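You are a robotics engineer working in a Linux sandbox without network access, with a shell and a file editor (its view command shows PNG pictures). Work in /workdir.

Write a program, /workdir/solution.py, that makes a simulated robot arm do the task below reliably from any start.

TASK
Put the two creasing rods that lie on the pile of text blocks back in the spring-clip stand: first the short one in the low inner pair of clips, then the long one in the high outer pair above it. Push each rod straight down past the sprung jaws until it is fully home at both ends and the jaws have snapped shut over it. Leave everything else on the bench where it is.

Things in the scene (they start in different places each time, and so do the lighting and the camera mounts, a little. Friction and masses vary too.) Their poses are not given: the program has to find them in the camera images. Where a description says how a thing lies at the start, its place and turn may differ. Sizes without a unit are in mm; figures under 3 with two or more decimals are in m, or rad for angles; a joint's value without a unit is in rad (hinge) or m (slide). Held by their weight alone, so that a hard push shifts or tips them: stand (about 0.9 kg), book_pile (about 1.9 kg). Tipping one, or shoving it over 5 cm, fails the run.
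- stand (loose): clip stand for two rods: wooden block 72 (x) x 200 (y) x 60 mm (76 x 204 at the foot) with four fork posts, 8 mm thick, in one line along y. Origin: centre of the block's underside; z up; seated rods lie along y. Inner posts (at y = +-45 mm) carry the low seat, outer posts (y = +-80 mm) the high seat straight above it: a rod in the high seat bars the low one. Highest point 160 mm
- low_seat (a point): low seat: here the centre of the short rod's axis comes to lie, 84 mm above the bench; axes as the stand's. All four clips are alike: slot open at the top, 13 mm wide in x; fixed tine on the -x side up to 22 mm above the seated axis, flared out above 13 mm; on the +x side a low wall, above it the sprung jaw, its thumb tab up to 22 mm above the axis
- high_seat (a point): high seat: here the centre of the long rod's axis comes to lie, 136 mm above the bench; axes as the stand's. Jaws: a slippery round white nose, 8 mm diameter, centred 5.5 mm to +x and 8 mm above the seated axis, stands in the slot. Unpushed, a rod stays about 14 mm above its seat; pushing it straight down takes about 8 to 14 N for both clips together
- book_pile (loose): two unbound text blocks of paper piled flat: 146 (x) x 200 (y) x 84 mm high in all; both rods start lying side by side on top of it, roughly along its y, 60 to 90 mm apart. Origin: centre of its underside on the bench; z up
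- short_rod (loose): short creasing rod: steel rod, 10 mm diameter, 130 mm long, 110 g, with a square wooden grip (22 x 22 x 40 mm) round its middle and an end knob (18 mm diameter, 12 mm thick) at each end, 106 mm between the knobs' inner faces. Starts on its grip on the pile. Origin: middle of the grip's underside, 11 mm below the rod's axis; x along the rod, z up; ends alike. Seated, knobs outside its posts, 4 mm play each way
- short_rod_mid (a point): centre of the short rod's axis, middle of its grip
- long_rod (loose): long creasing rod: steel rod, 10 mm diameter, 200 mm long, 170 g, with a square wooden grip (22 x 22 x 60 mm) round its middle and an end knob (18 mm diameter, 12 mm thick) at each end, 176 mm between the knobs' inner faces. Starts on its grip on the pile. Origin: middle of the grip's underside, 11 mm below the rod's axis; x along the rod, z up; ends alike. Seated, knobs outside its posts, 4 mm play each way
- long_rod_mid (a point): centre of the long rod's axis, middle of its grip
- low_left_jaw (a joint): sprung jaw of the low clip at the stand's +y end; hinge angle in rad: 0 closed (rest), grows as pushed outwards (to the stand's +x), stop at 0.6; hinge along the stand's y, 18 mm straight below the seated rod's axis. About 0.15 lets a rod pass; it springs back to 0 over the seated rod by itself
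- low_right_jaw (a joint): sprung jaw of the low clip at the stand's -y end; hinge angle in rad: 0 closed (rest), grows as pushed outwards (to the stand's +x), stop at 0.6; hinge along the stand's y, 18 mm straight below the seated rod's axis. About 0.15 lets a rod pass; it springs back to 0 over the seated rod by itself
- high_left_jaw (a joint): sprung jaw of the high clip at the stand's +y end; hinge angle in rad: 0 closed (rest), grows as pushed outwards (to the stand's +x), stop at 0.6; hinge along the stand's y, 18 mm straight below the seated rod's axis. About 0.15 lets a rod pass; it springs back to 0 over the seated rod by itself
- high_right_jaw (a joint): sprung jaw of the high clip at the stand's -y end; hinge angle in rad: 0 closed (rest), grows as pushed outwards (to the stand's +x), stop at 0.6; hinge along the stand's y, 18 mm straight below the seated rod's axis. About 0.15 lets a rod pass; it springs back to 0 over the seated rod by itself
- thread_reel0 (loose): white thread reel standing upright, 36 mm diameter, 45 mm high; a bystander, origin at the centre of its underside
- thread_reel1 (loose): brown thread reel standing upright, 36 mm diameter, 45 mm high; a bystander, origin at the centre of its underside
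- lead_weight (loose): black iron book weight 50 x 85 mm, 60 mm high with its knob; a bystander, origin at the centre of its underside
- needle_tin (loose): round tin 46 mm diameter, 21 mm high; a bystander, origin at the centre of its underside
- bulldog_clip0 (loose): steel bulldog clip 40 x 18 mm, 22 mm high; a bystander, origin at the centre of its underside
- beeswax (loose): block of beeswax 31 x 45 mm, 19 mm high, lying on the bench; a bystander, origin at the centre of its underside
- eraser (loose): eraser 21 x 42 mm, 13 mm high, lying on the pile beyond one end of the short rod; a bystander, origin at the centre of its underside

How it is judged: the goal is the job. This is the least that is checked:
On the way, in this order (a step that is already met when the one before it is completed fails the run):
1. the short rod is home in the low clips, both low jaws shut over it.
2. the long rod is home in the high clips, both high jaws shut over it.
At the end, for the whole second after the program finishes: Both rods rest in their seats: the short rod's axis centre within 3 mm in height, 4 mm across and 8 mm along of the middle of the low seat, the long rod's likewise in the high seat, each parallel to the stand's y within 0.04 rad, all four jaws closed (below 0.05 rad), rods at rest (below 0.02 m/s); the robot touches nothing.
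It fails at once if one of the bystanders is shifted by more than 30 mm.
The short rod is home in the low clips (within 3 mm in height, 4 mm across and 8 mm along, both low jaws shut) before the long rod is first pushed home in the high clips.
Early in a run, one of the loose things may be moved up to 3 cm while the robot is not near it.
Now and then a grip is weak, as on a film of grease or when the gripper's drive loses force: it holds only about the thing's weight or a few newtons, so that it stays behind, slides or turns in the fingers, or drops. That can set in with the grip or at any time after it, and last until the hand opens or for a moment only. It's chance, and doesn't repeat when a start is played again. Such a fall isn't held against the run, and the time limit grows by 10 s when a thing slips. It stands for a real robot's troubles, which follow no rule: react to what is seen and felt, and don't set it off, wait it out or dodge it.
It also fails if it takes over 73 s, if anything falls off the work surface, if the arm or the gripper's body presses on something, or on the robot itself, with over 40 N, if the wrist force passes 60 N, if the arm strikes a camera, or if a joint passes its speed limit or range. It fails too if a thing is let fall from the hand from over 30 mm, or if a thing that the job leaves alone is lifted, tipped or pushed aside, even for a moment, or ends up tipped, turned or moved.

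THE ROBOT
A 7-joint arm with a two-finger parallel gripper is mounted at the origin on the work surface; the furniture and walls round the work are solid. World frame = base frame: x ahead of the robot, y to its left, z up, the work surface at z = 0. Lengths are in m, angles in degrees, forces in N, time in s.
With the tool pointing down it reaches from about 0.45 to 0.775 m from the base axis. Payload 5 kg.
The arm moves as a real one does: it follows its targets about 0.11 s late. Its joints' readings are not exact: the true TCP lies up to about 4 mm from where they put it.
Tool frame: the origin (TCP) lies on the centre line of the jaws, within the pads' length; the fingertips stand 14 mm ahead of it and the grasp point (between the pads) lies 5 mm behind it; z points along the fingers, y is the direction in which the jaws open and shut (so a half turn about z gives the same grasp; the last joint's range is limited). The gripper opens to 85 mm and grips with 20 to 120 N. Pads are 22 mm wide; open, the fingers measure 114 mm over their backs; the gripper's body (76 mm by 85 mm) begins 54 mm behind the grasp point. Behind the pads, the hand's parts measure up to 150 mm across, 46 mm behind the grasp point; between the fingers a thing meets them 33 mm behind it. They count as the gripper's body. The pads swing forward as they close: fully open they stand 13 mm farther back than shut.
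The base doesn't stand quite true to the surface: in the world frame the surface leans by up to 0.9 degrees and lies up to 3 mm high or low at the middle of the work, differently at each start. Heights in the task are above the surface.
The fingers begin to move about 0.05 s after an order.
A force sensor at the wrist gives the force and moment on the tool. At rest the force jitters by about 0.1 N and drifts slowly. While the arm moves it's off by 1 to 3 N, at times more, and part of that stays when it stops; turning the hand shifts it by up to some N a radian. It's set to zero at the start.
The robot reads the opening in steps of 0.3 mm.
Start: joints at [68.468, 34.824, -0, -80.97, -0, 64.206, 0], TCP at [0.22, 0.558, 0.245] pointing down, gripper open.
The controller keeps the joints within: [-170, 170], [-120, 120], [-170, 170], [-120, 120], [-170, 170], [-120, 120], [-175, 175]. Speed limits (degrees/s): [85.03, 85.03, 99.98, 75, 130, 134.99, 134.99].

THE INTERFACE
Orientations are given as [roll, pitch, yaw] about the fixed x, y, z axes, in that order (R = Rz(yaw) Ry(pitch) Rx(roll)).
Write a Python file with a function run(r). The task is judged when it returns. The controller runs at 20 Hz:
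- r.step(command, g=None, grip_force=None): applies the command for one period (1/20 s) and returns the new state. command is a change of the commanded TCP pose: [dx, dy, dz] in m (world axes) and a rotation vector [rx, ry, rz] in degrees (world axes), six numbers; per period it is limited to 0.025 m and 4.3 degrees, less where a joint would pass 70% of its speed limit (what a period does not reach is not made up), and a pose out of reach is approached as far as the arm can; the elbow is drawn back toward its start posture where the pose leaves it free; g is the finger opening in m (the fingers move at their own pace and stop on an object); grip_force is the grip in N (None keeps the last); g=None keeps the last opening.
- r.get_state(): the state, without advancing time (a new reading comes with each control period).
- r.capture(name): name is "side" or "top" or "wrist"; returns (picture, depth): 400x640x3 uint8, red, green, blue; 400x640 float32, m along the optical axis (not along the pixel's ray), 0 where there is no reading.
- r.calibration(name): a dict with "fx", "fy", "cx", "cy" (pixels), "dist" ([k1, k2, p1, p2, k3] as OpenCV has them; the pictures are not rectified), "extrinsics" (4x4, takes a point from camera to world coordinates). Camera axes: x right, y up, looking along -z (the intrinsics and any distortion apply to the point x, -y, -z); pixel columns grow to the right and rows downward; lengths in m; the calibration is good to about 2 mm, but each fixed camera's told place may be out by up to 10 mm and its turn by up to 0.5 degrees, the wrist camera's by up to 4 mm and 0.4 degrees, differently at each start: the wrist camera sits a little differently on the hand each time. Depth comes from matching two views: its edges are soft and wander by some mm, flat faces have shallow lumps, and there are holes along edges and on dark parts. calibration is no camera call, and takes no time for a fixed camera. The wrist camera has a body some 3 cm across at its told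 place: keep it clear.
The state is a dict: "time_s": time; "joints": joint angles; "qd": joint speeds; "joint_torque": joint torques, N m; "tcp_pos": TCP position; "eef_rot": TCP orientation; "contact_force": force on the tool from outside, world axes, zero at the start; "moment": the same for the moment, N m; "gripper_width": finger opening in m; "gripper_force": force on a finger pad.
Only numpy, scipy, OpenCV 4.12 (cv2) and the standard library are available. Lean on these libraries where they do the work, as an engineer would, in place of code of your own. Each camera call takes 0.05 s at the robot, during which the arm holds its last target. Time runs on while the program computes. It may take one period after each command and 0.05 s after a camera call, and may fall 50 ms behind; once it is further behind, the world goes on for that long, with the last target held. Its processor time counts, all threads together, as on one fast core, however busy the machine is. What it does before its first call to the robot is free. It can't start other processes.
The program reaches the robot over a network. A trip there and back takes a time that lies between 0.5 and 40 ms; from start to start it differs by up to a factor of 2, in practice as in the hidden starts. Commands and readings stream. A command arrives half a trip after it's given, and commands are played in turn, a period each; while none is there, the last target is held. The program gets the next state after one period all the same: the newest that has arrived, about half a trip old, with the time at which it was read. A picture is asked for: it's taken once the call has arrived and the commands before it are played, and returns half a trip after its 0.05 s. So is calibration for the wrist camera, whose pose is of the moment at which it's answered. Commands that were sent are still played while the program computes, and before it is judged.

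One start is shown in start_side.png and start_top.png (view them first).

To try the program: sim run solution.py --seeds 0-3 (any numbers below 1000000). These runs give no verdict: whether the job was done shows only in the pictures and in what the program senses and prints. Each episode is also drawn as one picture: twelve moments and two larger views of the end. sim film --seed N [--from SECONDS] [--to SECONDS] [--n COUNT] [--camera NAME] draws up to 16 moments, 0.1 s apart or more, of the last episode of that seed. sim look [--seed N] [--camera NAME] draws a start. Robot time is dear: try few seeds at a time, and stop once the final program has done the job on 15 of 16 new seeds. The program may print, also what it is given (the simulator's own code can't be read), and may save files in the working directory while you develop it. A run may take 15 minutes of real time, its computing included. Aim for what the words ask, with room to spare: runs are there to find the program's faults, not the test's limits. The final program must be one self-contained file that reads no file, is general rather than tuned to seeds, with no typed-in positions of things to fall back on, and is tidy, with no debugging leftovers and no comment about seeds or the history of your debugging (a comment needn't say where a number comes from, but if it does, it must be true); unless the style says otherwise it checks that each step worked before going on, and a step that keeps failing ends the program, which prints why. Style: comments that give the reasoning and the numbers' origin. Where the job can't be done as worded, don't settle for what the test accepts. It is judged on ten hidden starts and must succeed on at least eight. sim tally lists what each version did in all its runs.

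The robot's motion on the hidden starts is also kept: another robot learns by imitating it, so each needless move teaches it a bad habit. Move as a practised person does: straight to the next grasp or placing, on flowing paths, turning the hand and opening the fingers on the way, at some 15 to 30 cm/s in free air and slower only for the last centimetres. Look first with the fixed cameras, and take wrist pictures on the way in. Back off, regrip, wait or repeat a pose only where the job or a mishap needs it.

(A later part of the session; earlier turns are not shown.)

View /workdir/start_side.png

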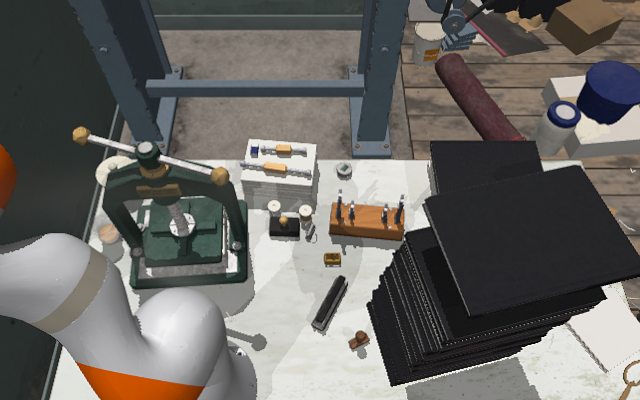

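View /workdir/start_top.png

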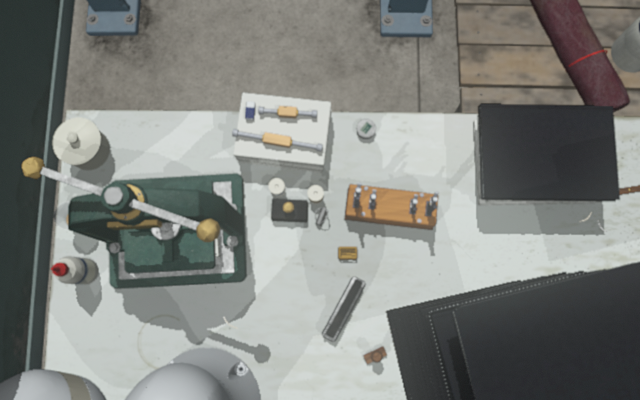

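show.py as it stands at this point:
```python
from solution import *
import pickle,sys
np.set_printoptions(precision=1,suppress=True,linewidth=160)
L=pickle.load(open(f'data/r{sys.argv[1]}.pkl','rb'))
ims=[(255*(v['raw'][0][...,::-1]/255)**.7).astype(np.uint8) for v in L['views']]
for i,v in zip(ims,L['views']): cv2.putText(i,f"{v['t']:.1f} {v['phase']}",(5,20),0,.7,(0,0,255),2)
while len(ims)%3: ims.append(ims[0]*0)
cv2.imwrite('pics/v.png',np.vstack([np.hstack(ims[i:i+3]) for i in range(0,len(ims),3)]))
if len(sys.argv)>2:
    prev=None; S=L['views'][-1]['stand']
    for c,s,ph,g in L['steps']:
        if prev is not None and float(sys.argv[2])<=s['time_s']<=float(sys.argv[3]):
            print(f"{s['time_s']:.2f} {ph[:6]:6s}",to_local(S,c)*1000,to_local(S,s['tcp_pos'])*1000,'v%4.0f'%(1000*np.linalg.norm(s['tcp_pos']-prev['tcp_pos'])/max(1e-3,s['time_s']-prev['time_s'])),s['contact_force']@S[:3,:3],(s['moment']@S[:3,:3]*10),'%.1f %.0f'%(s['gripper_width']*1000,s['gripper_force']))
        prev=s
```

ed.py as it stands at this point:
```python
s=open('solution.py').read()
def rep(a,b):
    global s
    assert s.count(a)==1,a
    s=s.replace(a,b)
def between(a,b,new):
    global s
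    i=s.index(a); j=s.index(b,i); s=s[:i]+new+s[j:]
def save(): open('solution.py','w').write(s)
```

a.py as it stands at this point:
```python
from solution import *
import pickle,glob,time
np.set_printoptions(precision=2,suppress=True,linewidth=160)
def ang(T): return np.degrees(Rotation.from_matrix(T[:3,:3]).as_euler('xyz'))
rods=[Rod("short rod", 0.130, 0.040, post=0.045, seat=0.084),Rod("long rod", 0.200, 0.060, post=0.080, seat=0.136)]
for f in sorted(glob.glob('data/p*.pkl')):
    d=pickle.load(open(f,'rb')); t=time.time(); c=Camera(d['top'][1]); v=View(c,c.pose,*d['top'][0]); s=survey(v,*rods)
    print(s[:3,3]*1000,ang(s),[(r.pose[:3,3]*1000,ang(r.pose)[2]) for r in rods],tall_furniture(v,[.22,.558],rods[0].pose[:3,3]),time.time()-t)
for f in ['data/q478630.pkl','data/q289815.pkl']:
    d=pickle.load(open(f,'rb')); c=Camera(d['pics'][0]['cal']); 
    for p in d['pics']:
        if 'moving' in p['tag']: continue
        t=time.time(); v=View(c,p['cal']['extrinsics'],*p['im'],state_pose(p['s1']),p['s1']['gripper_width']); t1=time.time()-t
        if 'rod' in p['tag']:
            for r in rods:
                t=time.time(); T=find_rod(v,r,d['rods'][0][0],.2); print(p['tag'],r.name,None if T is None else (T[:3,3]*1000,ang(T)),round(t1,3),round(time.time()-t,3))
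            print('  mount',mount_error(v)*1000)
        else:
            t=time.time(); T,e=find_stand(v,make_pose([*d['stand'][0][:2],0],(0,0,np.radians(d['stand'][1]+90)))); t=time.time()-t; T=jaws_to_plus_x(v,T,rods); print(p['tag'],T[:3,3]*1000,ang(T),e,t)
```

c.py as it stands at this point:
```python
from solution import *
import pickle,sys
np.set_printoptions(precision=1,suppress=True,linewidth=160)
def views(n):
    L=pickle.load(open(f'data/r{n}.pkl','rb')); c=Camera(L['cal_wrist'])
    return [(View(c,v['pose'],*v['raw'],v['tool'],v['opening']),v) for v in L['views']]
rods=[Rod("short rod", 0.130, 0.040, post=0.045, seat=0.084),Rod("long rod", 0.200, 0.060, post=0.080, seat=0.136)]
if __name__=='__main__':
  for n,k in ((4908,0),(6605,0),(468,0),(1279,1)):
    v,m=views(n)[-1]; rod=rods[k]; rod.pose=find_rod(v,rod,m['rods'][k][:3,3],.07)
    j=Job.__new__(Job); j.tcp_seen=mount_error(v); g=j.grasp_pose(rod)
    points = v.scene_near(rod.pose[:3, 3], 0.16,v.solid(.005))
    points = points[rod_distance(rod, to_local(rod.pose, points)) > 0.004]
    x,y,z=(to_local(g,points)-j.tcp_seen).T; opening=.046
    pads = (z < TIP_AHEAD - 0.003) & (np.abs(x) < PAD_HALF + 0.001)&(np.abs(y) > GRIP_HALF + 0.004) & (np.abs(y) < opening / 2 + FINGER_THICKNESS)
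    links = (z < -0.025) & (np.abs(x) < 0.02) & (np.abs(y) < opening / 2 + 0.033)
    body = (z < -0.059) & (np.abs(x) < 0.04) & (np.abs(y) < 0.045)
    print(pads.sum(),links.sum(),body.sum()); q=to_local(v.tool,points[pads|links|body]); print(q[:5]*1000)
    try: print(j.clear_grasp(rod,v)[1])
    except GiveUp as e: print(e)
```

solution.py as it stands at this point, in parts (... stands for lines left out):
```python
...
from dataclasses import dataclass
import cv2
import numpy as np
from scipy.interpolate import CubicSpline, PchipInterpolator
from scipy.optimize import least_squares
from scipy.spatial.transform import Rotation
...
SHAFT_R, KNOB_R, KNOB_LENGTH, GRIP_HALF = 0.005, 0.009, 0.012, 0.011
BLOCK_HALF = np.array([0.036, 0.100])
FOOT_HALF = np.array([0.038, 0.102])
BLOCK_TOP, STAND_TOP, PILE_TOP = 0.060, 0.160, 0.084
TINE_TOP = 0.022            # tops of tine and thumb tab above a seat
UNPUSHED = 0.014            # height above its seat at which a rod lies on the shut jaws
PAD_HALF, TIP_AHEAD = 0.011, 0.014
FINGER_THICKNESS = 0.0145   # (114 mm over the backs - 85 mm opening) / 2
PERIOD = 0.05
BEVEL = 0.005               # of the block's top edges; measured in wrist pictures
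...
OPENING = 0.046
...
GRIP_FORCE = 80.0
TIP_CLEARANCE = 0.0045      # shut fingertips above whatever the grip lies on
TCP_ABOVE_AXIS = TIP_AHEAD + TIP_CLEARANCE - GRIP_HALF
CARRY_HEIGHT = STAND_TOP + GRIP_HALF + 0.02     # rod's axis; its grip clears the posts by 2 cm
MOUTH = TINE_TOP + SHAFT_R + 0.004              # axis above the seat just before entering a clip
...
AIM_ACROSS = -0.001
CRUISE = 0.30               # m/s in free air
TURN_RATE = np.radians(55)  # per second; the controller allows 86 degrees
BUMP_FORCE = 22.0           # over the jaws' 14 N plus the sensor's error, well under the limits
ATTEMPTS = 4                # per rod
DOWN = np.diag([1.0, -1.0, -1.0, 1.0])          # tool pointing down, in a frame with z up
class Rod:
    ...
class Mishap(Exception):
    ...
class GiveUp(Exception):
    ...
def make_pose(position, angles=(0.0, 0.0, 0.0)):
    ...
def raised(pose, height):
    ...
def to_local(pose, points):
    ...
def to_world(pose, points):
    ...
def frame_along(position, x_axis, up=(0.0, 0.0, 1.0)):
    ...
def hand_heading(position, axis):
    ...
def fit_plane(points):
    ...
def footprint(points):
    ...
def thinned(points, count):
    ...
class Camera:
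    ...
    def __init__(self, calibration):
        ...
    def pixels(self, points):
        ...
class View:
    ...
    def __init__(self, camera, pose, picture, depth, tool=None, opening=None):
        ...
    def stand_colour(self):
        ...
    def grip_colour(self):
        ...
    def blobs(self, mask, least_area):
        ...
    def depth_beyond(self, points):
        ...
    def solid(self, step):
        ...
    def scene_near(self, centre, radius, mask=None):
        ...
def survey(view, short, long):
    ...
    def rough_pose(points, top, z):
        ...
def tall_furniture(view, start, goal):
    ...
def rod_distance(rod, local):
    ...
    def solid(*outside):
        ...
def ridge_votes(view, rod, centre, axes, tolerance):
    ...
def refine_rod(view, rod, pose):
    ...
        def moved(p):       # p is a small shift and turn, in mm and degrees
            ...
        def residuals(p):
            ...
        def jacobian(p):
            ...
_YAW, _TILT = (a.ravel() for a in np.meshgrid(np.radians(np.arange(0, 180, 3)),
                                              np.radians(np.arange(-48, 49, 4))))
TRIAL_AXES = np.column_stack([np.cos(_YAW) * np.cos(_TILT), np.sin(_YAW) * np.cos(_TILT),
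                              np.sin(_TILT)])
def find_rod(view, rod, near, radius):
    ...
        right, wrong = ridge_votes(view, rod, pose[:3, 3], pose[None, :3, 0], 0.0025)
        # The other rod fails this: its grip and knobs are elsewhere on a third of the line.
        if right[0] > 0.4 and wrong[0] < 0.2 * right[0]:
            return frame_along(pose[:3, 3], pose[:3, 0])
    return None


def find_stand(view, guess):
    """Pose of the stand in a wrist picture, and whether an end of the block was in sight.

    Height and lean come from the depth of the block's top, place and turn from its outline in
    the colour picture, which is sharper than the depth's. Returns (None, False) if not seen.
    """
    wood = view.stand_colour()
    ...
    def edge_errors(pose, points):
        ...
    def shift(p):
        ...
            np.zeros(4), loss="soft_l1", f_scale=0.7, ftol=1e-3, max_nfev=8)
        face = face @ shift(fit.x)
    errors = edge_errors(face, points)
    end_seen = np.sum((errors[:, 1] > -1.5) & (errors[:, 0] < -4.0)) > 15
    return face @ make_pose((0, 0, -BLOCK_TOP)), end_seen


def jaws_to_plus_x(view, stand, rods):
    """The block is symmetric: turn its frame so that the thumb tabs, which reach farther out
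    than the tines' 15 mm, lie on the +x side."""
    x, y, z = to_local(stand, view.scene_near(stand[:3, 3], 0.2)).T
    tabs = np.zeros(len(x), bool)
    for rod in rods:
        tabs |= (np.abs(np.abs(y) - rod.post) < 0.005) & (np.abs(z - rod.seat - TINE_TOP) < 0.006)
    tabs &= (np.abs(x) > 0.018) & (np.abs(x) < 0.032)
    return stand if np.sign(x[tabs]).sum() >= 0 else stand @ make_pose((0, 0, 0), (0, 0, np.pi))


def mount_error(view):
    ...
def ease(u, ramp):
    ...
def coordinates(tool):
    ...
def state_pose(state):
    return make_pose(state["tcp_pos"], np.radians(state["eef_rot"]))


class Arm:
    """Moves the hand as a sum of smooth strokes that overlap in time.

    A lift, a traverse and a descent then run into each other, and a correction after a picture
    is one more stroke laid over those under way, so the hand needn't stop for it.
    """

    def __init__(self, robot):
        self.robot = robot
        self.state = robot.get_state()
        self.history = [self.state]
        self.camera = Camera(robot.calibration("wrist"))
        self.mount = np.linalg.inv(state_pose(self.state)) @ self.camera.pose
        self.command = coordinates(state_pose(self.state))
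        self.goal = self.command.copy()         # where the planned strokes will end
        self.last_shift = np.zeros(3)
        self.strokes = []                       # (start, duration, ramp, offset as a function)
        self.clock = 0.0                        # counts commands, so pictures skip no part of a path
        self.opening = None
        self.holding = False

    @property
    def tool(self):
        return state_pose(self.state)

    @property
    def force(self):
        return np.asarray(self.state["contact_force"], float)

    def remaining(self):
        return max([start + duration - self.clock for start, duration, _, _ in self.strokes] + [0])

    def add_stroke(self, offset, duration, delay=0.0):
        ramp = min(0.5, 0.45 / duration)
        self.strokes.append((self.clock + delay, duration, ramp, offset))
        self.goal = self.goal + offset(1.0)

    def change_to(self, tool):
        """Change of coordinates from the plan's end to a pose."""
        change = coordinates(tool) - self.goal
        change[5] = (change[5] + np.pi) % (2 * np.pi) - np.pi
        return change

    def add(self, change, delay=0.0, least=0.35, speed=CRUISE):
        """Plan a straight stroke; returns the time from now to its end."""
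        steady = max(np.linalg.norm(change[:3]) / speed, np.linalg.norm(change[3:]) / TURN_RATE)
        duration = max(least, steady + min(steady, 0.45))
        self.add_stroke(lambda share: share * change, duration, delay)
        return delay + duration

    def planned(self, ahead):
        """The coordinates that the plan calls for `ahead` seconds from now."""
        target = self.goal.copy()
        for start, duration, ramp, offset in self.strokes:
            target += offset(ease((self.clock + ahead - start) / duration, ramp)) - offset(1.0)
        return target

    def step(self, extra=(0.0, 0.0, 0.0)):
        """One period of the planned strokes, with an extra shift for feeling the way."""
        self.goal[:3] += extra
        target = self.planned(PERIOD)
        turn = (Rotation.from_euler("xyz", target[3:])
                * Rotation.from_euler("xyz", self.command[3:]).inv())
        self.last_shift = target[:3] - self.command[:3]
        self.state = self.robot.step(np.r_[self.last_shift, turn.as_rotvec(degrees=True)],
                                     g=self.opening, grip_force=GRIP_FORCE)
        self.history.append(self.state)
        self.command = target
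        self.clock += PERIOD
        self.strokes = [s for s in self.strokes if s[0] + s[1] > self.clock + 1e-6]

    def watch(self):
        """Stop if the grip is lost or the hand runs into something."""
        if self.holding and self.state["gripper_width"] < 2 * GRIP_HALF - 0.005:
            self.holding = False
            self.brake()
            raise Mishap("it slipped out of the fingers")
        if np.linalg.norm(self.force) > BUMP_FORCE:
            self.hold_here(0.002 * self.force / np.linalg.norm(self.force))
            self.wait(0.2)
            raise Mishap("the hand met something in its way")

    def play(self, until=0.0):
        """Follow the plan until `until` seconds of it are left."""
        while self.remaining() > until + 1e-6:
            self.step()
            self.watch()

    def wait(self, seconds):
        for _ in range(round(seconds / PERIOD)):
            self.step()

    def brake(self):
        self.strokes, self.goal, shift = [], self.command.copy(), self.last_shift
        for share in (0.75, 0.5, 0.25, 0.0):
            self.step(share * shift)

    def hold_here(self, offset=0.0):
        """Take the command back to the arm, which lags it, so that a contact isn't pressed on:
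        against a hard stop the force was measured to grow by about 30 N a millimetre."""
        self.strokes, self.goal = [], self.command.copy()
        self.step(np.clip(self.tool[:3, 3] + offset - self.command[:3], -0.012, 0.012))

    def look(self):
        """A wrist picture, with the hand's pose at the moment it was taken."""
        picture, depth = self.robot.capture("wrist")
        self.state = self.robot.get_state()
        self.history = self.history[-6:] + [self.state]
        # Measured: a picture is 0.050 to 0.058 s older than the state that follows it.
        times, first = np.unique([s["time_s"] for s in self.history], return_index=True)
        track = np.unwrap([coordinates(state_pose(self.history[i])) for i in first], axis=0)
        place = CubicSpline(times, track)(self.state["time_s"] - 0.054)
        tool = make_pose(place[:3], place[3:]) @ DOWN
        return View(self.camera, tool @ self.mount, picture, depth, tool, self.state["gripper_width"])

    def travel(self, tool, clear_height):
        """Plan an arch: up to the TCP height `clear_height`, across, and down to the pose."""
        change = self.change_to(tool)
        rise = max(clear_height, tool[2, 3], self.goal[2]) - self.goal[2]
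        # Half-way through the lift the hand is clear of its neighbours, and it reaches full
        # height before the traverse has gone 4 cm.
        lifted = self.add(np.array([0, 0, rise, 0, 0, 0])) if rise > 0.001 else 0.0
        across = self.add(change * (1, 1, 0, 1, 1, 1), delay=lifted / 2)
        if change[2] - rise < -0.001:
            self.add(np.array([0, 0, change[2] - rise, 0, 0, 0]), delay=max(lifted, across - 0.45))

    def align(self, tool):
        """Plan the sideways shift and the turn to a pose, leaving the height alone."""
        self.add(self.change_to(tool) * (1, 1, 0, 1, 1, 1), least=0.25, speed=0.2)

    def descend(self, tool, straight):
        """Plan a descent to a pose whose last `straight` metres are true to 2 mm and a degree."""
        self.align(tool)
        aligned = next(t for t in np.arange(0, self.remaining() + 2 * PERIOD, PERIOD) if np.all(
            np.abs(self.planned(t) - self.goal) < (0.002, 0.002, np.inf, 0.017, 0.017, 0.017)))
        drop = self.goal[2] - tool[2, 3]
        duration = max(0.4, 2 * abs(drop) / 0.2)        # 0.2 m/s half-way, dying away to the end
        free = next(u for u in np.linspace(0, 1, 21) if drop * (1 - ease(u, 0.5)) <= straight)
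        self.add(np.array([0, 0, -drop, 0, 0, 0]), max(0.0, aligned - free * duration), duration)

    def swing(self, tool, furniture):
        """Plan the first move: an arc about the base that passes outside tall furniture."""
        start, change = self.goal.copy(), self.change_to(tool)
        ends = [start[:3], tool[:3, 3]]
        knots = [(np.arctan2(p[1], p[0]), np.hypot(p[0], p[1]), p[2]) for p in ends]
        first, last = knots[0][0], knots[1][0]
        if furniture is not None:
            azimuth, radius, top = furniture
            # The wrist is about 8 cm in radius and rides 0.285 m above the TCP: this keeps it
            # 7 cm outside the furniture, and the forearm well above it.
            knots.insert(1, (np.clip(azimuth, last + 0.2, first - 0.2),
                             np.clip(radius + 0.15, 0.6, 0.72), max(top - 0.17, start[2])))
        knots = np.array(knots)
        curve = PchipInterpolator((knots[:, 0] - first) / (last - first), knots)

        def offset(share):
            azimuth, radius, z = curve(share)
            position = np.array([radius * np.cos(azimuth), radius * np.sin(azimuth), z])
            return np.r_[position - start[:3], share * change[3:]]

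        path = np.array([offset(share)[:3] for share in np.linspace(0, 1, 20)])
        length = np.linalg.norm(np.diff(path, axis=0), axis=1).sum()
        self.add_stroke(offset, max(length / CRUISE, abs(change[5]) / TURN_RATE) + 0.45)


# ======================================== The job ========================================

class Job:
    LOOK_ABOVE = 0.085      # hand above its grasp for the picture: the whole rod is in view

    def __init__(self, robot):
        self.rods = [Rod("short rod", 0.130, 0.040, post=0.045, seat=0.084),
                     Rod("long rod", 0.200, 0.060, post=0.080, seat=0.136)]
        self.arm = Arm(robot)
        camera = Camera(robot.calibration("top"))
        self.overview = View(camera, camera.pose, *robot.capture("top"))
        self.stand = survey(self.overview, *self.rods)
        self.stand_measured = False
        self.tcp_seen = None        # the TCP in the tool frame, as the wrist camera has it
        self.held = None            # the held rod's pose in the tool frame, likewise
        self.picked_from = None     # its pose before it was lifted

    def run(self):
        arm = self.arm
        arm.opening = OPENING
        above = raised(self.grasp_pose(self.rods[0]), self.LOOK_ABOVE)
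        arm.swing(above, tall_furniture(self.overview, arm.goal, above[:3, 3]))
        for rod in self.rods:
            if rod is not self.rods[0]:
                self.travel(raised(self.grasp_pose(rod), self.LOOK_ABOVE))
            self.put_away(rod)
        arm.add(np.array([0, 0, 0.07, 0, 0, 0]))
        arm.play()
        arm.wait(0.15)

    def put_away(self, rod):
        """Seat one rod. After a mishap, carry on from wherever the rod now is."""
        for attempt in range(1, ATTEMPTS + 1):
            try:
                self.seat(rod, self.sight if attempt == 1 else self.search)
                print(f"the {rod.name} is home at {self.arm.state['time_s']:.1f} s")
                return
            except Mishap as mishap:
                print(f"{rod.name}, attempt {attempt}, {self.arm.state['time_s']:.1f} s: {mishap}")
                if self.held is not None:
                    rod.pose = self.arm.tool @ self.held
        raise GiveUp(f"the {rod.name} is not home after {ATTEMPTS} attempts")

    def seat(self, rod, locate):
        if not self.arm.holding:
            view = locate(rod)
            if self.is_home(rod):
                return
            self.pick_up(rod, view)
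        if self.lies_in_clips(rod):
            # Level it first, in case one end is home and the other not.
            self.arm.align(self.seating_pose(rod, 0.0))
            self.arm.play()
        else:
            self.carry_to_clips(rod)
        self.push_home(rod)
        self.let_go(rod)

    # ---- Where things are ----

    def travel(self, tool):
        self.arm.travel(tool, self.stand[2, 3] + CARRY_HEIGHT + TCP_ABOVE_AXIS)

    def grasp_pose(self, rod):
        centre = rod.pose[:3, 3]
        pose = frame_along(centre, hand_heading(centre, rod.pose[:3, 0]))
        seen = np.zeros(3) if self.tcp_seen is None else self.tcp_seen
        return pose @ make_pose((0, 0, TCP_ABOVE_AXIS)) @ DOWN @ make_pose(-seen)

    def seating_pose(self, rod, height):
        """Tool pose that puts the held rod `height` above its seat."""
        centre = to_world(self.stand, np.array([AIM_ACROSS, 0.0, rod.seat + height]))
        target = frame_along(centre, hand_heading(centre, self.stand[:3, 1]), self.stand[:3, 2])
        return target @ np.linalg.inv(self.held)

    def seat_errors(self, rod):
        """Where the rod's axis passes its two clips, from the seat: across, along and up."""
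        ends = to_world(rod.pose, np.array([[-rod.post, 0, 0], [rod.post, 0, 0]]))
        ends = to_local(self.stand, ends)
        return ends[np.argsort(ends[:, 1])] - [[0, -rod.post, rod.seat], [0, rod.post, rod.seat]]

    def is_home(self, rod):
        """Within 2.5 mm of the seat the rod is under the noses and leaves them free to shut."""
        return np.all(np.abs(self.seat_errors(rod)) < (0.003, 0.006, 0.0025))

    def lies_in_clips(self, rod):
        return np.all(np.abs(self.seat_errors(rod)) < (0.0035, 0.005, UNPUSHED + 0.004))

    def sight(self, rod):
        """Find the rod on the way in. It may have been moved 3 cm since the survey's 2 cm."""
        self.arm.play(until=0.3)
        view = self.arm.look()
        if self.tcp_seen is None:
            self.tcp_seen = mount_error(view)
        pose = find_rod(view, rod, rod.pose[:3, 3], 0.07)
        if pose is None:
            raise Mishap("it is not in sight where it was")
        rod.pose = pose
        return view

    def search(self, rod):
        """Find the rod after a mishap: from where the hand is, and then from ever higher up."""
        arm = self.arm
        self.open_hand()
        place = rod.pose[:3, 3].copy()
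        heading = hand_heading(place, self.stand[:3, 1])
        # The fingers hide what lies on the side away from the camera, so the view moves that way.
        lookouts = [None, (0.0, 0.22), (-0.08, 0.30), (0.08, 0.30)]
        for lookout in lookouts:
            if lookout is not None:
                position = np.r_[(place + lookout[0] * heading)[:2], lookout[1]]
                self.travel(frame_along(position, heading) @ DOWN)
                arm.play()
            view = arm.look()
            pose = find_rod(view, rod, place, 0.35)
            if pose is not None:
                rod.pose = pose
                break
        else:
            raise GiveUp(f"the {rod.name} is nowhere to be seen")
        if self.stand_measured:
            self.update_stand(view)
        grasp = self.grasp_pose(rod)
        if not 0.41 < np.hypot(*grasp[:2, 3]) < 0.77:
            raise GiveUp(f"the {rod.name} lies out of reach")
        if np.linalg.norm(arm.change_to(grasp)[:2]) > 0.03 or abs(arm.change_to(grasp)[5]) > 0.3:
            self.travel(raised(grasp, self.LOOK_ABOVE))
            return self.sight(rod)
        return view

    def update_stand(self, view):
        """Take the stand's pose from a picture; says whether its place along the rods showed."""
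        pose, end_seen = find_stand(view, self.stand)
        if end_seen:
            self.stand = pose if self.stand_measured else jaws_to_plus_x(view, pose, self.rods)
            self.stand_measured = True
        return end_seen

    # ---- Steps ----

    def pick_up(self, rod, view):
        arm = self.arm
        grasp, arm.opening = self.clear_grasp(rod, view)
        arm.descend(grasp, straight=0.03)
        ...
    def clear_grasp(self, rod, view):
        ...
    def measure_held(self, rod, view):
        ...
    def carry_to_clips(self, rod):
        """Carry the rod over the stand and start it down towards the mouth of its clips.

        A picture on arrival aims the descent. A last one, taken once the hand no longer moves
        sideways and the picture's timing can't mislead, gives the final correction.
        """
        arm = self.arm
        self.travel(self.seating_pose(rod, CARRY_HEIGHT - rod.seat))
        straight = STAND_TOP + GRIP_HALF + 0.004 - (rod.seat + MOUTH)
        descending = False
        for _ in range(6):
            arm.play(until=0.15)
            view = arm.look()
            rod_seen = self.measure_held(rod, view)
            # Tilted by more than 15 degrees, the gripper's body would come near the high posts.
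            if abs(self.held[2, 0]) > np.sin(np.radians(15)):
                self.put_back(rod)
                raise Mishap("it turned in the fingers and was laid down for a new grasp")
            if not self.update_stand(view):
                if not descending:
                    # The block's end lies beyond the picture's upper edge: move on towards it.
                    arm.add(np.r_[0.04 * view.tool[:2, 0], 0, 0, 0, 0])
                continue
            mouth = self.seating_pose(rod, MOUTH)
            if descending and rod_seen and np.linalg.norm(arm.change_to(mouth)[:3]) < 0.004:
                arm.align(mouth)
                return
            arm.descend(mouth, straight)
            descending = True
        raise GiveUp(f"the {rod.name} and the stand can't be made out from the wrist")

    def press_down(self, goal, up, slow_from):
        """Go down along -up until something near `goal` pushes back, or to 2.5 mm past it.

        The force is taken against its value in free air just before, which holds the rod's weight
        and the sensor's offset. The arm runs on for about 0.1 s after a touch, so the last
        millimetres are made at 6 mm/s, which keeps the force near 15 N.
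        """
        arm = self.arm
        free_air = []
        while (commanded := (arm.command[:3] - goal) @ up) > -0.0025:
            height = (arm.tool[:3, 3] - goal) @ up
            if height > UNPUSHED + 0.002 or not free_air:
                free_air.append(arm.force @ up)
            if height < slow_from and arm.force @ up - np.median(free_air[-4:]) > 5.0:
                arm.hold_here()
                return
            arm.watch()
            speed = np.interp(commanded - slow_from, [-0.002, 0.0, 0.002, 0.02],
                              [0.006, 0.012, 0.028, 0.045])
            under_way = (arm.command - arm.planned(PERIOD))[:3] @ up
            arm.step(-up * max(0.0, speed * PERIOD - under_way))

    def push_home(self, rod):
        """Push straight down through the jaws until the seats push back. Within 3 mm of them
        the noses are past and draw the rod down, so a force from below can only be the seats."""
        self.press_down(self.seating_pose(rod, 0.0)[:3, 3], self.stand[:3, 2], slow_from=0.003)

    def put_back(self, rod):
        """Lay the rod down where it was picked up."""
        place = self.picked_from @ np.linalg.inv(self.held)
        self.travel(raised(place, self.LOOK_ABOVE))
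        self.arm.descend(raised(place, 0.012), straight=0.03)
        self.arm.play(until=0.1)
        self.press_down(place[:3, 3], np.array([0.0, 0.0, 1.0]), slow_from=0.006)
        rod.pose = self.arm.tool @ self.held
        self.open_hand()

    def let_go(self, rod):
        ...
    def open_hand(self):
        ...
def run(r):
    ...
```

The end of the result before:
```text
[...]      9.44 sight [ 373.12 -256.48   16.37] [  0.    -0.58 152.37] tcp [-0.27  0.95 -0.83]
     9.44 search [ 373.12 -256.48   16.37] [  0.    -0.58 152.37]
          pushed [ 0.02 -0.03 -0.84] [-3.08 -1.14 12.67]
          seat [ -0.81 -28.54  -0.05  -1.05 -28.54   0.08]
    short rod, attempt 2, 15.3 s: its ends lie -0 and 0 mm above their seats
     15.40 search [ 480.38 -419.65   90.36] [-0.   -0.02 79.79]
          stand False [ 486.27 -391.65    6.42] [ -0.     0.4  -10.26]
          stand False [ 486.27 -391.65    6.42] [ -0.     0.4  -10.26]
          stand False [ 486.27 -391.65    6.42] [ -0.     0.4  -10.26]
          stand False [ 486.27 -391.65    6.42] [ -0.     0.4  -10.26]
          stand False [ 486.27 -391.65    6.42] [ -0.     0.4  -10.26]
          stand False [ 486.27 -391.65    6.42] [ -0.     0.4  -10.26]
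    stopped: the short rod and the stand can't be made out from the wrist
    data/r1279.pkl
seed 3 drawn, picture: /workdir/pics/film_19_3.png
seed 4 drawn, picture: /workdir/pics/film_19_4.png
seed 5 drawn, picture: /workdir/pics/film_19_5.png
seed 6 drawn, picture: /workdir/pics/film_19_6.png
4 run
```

```bash
cd /workdir; ls -la data/r*; python3 show.py 1279 ; sim film --seed 5 --from 18.2 --to 18.9 --n 8 --camera wrist;  sim film --seed 6 --from 5.9 --to 7.4 --n 12 --camera side
```

View /workdir/pics/v.png

```text
-rw-r--r-- 1 agent agent 28893569 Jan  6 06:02 data/r1279.pkl
-rw-r--r-- 1 agent agent 16313199 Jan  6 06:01 data/r468.pkl
-rw-r--r-- 1 agent agent 21750265 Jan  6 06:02 data/r4908.pkl
-rw-r--r-- 1 agent agent 25377299 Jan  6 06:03 data/r6605.pkl
-rw-r--r-- 1 agent agent 14523203 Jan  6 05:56 data/r7414.pkl
picture: /workdir/pics/part_0_5.png
picture: /workdir/pics/part_1_6.png
```

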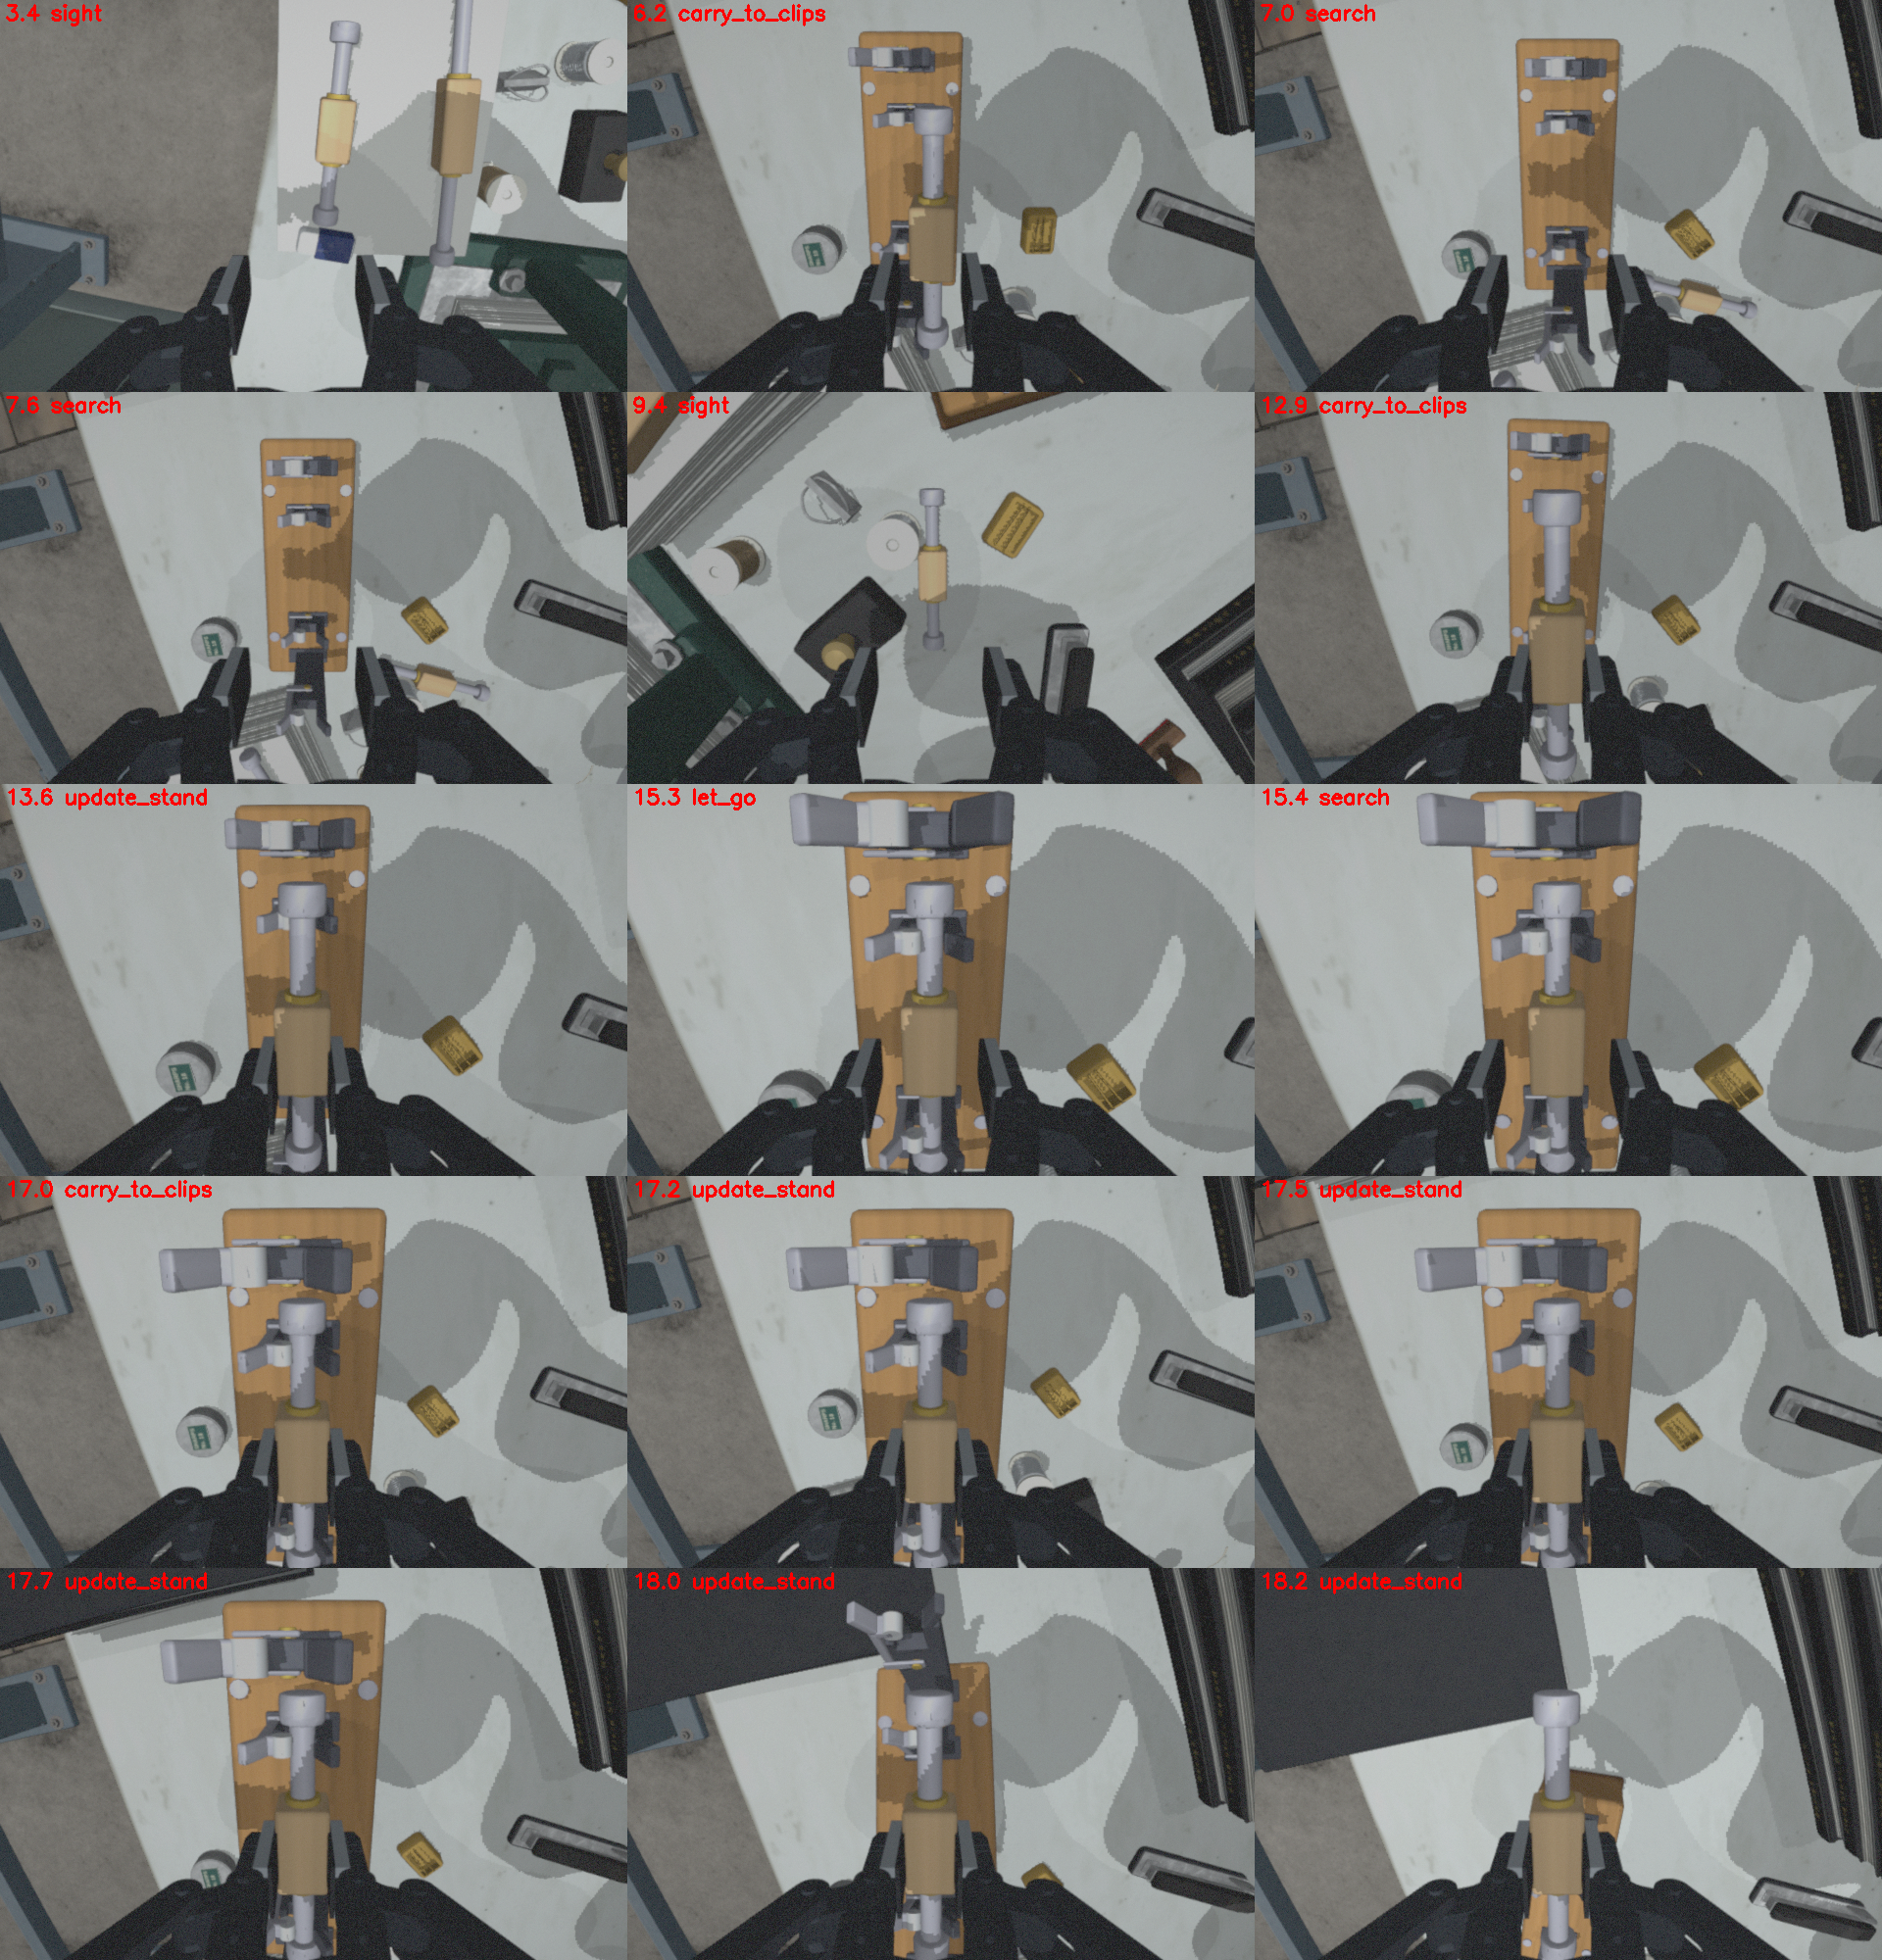

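```bash
cd /workdir; python3 - <<'E'
from ed import *
between("def find_stand(view, guess):","def jaws_to_plus_x",'''def fit_outline(face, edge, eye):
    """Slide and turn the block's top face, in its own plane, onto outline points seen from `eye`.

    Returns None unless both long sides and an end are borne out.
    """
    def errors(pose, points):
        """Distances (mm) outside the long sides and the ends. Depending on where the camera is,
        the outline is made by the bevel's lower edge or by the foot."""
        xy, camera = to_local(pose, points)[:, :2], to_local(pose, eye)
        outward = np.sign(xy) * camera[:2]
        outline = [outward + (half - outward) * camera[2] / (camera[2] + below)
                   for half, below in ((BLOCK_HALF, BEVEL), (FOOT_HALF, BLOCK_TOP))]
        return 1000 * (np.abs(xy) - np.maximum(*outline))

    def shift(p):
        return make_pose((p[0] / 1000, p[1] / 1000, 0), (0, 0, np.radians(p[2])))

    # The fourth unknown is how far the colour threshold puts the outline in or out all round.
    for gate in (6.0, 2.0):
        points = thinned(edge[np.abs(errors(face, edge).max(axis=1)) < gate], 400)
        if len(points) < 150:
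            return None
        fit = least_squares(
            lambda p: np.r_[errors(face @ shift(p), points).max(axis=1) - p[3], 0.01 * p],
            np.zeros(4), loss="soft_l1", f_scale=0.7, ftol=1e-3, max_nfev=8)
        face = face @ shift(fit.x)
    on_end = errors(face, points)[:, 0] < -4.0
    side = to_local(face, points[~on_end])[:, 0]
    return face if min(on_end.sum(), np.sum(side > 0), np.sum(side < 0)) > 12 else None


def find_stand(view, guess):
    """Pose of the stand in a wrist picture, or None if too little of it shows.

    Height and lean come from the depth of the block's top, place and turn from its outline in
    the colour picture, which is sharper than the depth's.
    """
    wood = view.stand_colour()
    local = cv2.transform(view.points, np.linalg.inv(guess)[:3])
    on_top = wood & view.valid & (cv2.inRange(local, (-0.1, -0.17, BLOCK_TOP - 0.014),
                                              (0.1, 0.17, BLOCK_TOP + 0.014)) > 0)
    patches = list(view.blobs(on_top, 600))
    if not patches:
        return None
    top = thinned(np.vstack(patches), 3000)
    origin, normal = fit_plane(top)
    top = top[np.abs((top - origin) @ normal) < 0.003]

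    # Outline pixels, except where something in front of the block makes them.
    height = local[..., 2] - to_local(guess, origin)[2]
    blocked = cv2.dilate((view.valid & (height > 0.012)).astype(np.uint8), np.ones((9, 9)))
    outline = cv2.morphologyEx(wood.astype(np.uint8), cv2.MORPH_GRADIENT,
                               cv2.getStructuringElement(cv2.MORPH_CROSS, (3, 3)))
    rays = view.camera.rays[(outline > 0) & (blocked == 0)] @ view.pose[:3, :3].T
    eye = view.pose[:3, 3]
    edge = eye + rays * ((origin - eye) @ normal / (rays @ normal))[:, None]

    # Start from the least rectangle, measured off from the end that the fingers don't hide;
    # failing that, from the guess.
    centre, axis, _, _ = footprint(top)
    if abs(axis @ guess[:3, 1]) < 0.7:
        axis = np.cross(axis, (0, 0, 1))
    axis = axis * np.sign(axis @ view.tool[:3, 0])
    centre = np.r_[centre, origin[2]]
    centre += axis * (((top - centre) @ axis).max() - BLOCK_HALF[1])
    for centre, y_axis in ((centre, axis * np.sign(axis @ guess[:3, 1])),
                           (guess[:3, 3], guess[:3, 1])):
        centre = centre - normal * ((centre - origin) @ normal)
        face = fit_outline(frame_along(centre, np.cross(y_axis, normal), normal), edge, eye)
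        if face is None:
            continue
        # A post's edge can pass for the block's end, but only past the true end is there a drop.
        past_ends = [(x, sign * (BLOCK_HALF[1] + 0.004), 0.0)
                     for x in np.linspace(-0.03, 0.03, 13) for sign in (1, -1)]
        if np.sum(view.depth_beyond(to_world(face, np.array(past_ends))) > 0.015) >= 4:
            return face @ make_pose((0, 0, -BLOCK_TOP))
    return None


''')
between("    def update_stand(self, view):","    # ---- Steps ----",'''    def update_stand(self, view):
        """Take the stand's pose from a picture; says whether that could be done."""
        pose = find_stand(view, self.stand)
        if pose is not None:
            self.stand = pose if self.stand_measured else jaws_to_plus_x(view, pose, self.rods)
            self.stand_measured = True
        return pose is not None

''')
between("    def lies_in_clips(self, rod):","    def sight(",'''    def lies_in_clips(self, rod):
        """Whether the rod lies in both slots, on the jaws or under them, and only needs a push."""
        across, _, height = self.seat_errors(rod).T
        in_slot = (np.abs(across) < 0.004) & (height > -0.004) & (height < UNPUSHED + 0.004)
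        # A jaw holds as hard as the stand weighs, so a rod under one must never be lifted.
        if not in_slot.all() and np.any(in_slot & (height < UNPUSHED - 0.004)):
            raise GiveUp(f"the {rod.name} is caught askew under one jaw")
        return in_slot.all()

''')
between("    def travel(self, tool, clear_height):","    def align(",'''    def travel(self, tool):
        """Plan a move to a pose above the work: up, with the traverse setting in on the way."""
        change = self.change_to(tool)
        delay = 0.0
        if change[2] > 0.02:
            # In the lift's last 0.33 s the hand is within 5 cm of full height, and the traverse
            # covers less than 3 cm.
            delay = self.add(change * (0, 0, 1, 0, 0, 0)) - 0.33
            change[2] = 0.0
        self.add(change, delay)

''')
between("    def travel(self, tool):\n        self.arm.travel","    def grasp_pose(",'''    def above(self, tool):
        """A tool pose raised to the height at which the hand, with a rod, clears everything."""
        return raised(tool, self.stand[2, 3] + CARRY_HEIGHT + TCP_ABOVE_AXIS - tool[2, 3])

''')
rep("    LOOK_ABOVE = 0.085      # hand above its grasp for the picture: the whole rod is in view\n\n","")
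rep("above = raised(self.grasp_pose(self.rods[0]), self.LOOK_ABOVE)","above = self.above(self.grasp_pose(self.rods[0]))")
rep("self.travel(raised(self.grasp_pose(rod), self.LOOK_ABOVE))","arm.travel(self.above(self.grasp_pose(rod)))")
rep("self.travel(raised(grasp, self.LOOK_ABOVE))","arm.travel(self.above(grasp))")
rep("self.travel(raised(place, self.LOOK_ABOVE))","self.arm.travel(self.above(place))")
rep("self.travel(frame_along","arm.travel(frame_along")
rep("self.travel(self.seating","arm.travel(self.seating")
rep("        self.arm.descend(raised(place, 0.012), straight=0.03)","        self.arm.descend(raised(place, 0.012), straight=0.06)")
between("    def press_down(self","    def push_home(",'''    def press_down(self, goal, up, slow_from):
        """Go down along -up until something within `slow_from` of `goal` pushes back, or to
        2.5 mm past the goal.

        The force is taken against its value in free air just before, which holds the rod's weight
        and the sensor's offset. The arm runs on for about 0.1 s after a touch, so the last
        millimetres are made at 6 mm/s, which keeps the force near 15 N.
        """
        arm = self.arm
        free_air, touched = [arm.force @ up], False
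        while (commanded := (arm.command[:3] - goal) @ up) > -0.0025:
            height = (arm.tool[:3, 3] - goal) @ up
            push = arm.force @ up - np.median(free_air[-4:])
            if height < slow_from and push > 5.0:
                arm.hold_here()
                return
            if not touched and push > 4.0:
                # Jaws felt early mean the rod has slid down in the fingers and will land early.
                touched = True
                slow_from += max(0.0, height - UNPUSHED)
            elif not touched and height > UNPUSHED + 0.002:
                free_air.append(arm.force @ up)
            arm.watch()
            speed = np.interp(commanded - slow_from, [-0.002, 0.0, 0.002, 0.02],
                              [0.006, 0.012, 0.028, 0.040])
            under_way = (arm.command - arm.planned(PERIOD))[:3] @ up
            arm.step(-up * max(0.0, speed * PERIOD - under_way))

''')
save()
E
cat > d.py <<'E'
from c import *
import glob,time
for f in sorted(glob.glob('data/r*.pkl')):
    n=f[6:-4]; print(n)
    for v,m in views(n):
        T=find_stand(v,m['stand'])
        print('  %.1f'%m['t'],m['phase'],None if T is None else (T[:3,3]*1000,np.degrees(Rotation.from_matrix(T[:3,:3]).as_euler('xyz'))))
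E
python3 d.py
```

```text
1279
  3.4 sight None
  6.2 carry_to_clips (array([ 480.7, -419.8,    6.2]), array([ -0. ,   0.4, -10.5]))
  7.0 search (array([ 481.1, -419.5,    6.1]), array([  0.1,   0.4, -10.4]))
  7.6 search (array([ 481. , -419.3,    6.1]), array([  0. ,   0.3, -10.4]))
  9.4 sight None
  12.9 carry_to_clips (array([ 481.3, -419.6,    6.2]), array([ -0.1,   0.4, -10.5]))
  13.6 update_stand (array([ 480.8, -419.7,    6.8]), array([ -0.1,   0.3, -10.3]))
  15.3 let_go None
  15.4 search None
  17.0 carry_to_clips None
  17.2 update_stand None
  17.5 update_stand None
  17.7 update_stand None
  18.0 update_stand None
  18.2 update_stand None
468
  3.4 sight None
  6.0 carry_to_clips (array([ 406.2, -365.9,   -2.6]), array([  0.6,   0. , -10.4]))
  6.8 update_stand (array([ 406.2, -366.5,   -3.1]), array([  0.6,   0. , -10.4]))
  8.3 let_go (array([ 406.3, -366.2,   -2.4]), array([  0.7,   0.1, -10.2]))
  9.9 sight None
  12.8 carry_to_clips (array([ 406.6, -366.1,   -2.9]), array([  0.5,   0.1, -10.1]))
  13.1 update_stand (array([ 406.8, -366.5,   -2.5]), array([  0.5,   0. , -10.4]))
  14.7 let_go (array([ 406.8, -366. ,   -2.6]), array([  0.6,   0. , -10.3]))
4908
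  4.1 sight (array([ 613. , -175.9,    5.2]), array([ 0.6, -1.2, -9.3]))
  6.3 search (array([ 612.8, -176.8,    4.9]), array([ 0.6, -1.2, -9.3]))
  9.0 carry_to_clips (array([ 612.5, -179.8,    4.6]), array([ 0.3, -0.9, -9.2]))
  9.6 update_stand (array([ 612.8, -179.9,    5. ]), array([ 0.3, -1.1, -9.1]))
  11.4 let_go (array([ 613.7, -179.9,    4.4]), array([ 0.4, -1.1, -9.2]))
  12.9 sight (array([ 615.2, -176. ,    5.2]), array([ 0.8, -2.3, -9.3]))
  15.8 carry_to_clips (array([ 613.6, -180.1,    4.5]), array([ 0.2, -1.1, -9.2]))
  16.1 update_stand (array([ 613.7, -179.9,    4.8]), array([ 0.3, -1.1, -9.1]))
  17.4 let_go (array([ 613.6, -179.5,    4.4]), array([ 0.4, -1.1, -9.1]))
  17.5 search (array([ 613.6, -179.6,    4.4]), array([ 0.3, -1.1, -9.1]))
  19.6 let_go (array([ 614.7, -179.6,    4.4]), array([ 0.4, -1.1, -9. ]))
6605
  3.5 sight (array([ 471.3, -217.3,   -9.2]), array([-6.1,  2.7, 23.2]))
  6.1 carry_to_clips (array([ 509.8, -387.1,    1.2]), array([-0.1,  0.2, -0.3]))
  6.7 update_stand (array([ 508.5, -388.1,    0.8]), array([-0.2,  0.3,  0.1]))
  8.6 let_go (array([ 509.4, -387.9,    1.5]), array([-0.1,  0.3, -0.2]))
  8.7 search (array([ 508.9, -387.9,    1.5]), array([-0.1,  0.3, -0.1]))
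  10.8 let_go (array([ 509.5, -387.7,    1.5]), array([-0.1,  0.4, -0.1]))
  12.3 sight (array([ 505.5, -221.9,   -3.5]), array([-2.7,  1.1,  2.6]))
  15.6 search (array([ 507.2, -387.4,    1.1]), array([-0.2,  0.4,  0.7]))
  16.2 search (array([ 507.9, -387.3,    0.9]), array([-0.2,  0.3,  0.7]))
  18.1 sight None
  21.4 carry_to_clips (array([ 507.8, -387. ,    1. ]), array([-0.3,  0.5,  0.4]))
  21.7 update_stand (array([ 507.4, -387. ,    1.4]), array([-0.3,  0.3,  0.7]))
  23.4 let_go (array([ 507.3, -386.6,    1.3]), array([-0.2,  0.3,  1.1]))
7414
  3.4 sight None
  6.0 carry_to_clips (array([ 551.7, -377.6,    0.7]), array([ 0.4, -0.2,  9.5]))
  6.6 update_stand (array([ 552.4, -377.3,    0.6]), array([ 0.4, -0.1,  9. ]))
  8.6 let_go (array([ 553.2, -376.9,    0.7]), array([ 0.5, -0. ,  9. ]))
  10.1 sight (array([ 528.8, -214.4,    0.4]), array([-1.1,  0.3,  8.5]))
  12.8 carry_to_clips (array([ 552.3, -378.8,    0.8]), array([0.4, 0.1, 9. ]))
  14.8 let_go (array([ 552.9, -376.4,    0.6]), array([ 0.4, -0.1,  9.1]))
```

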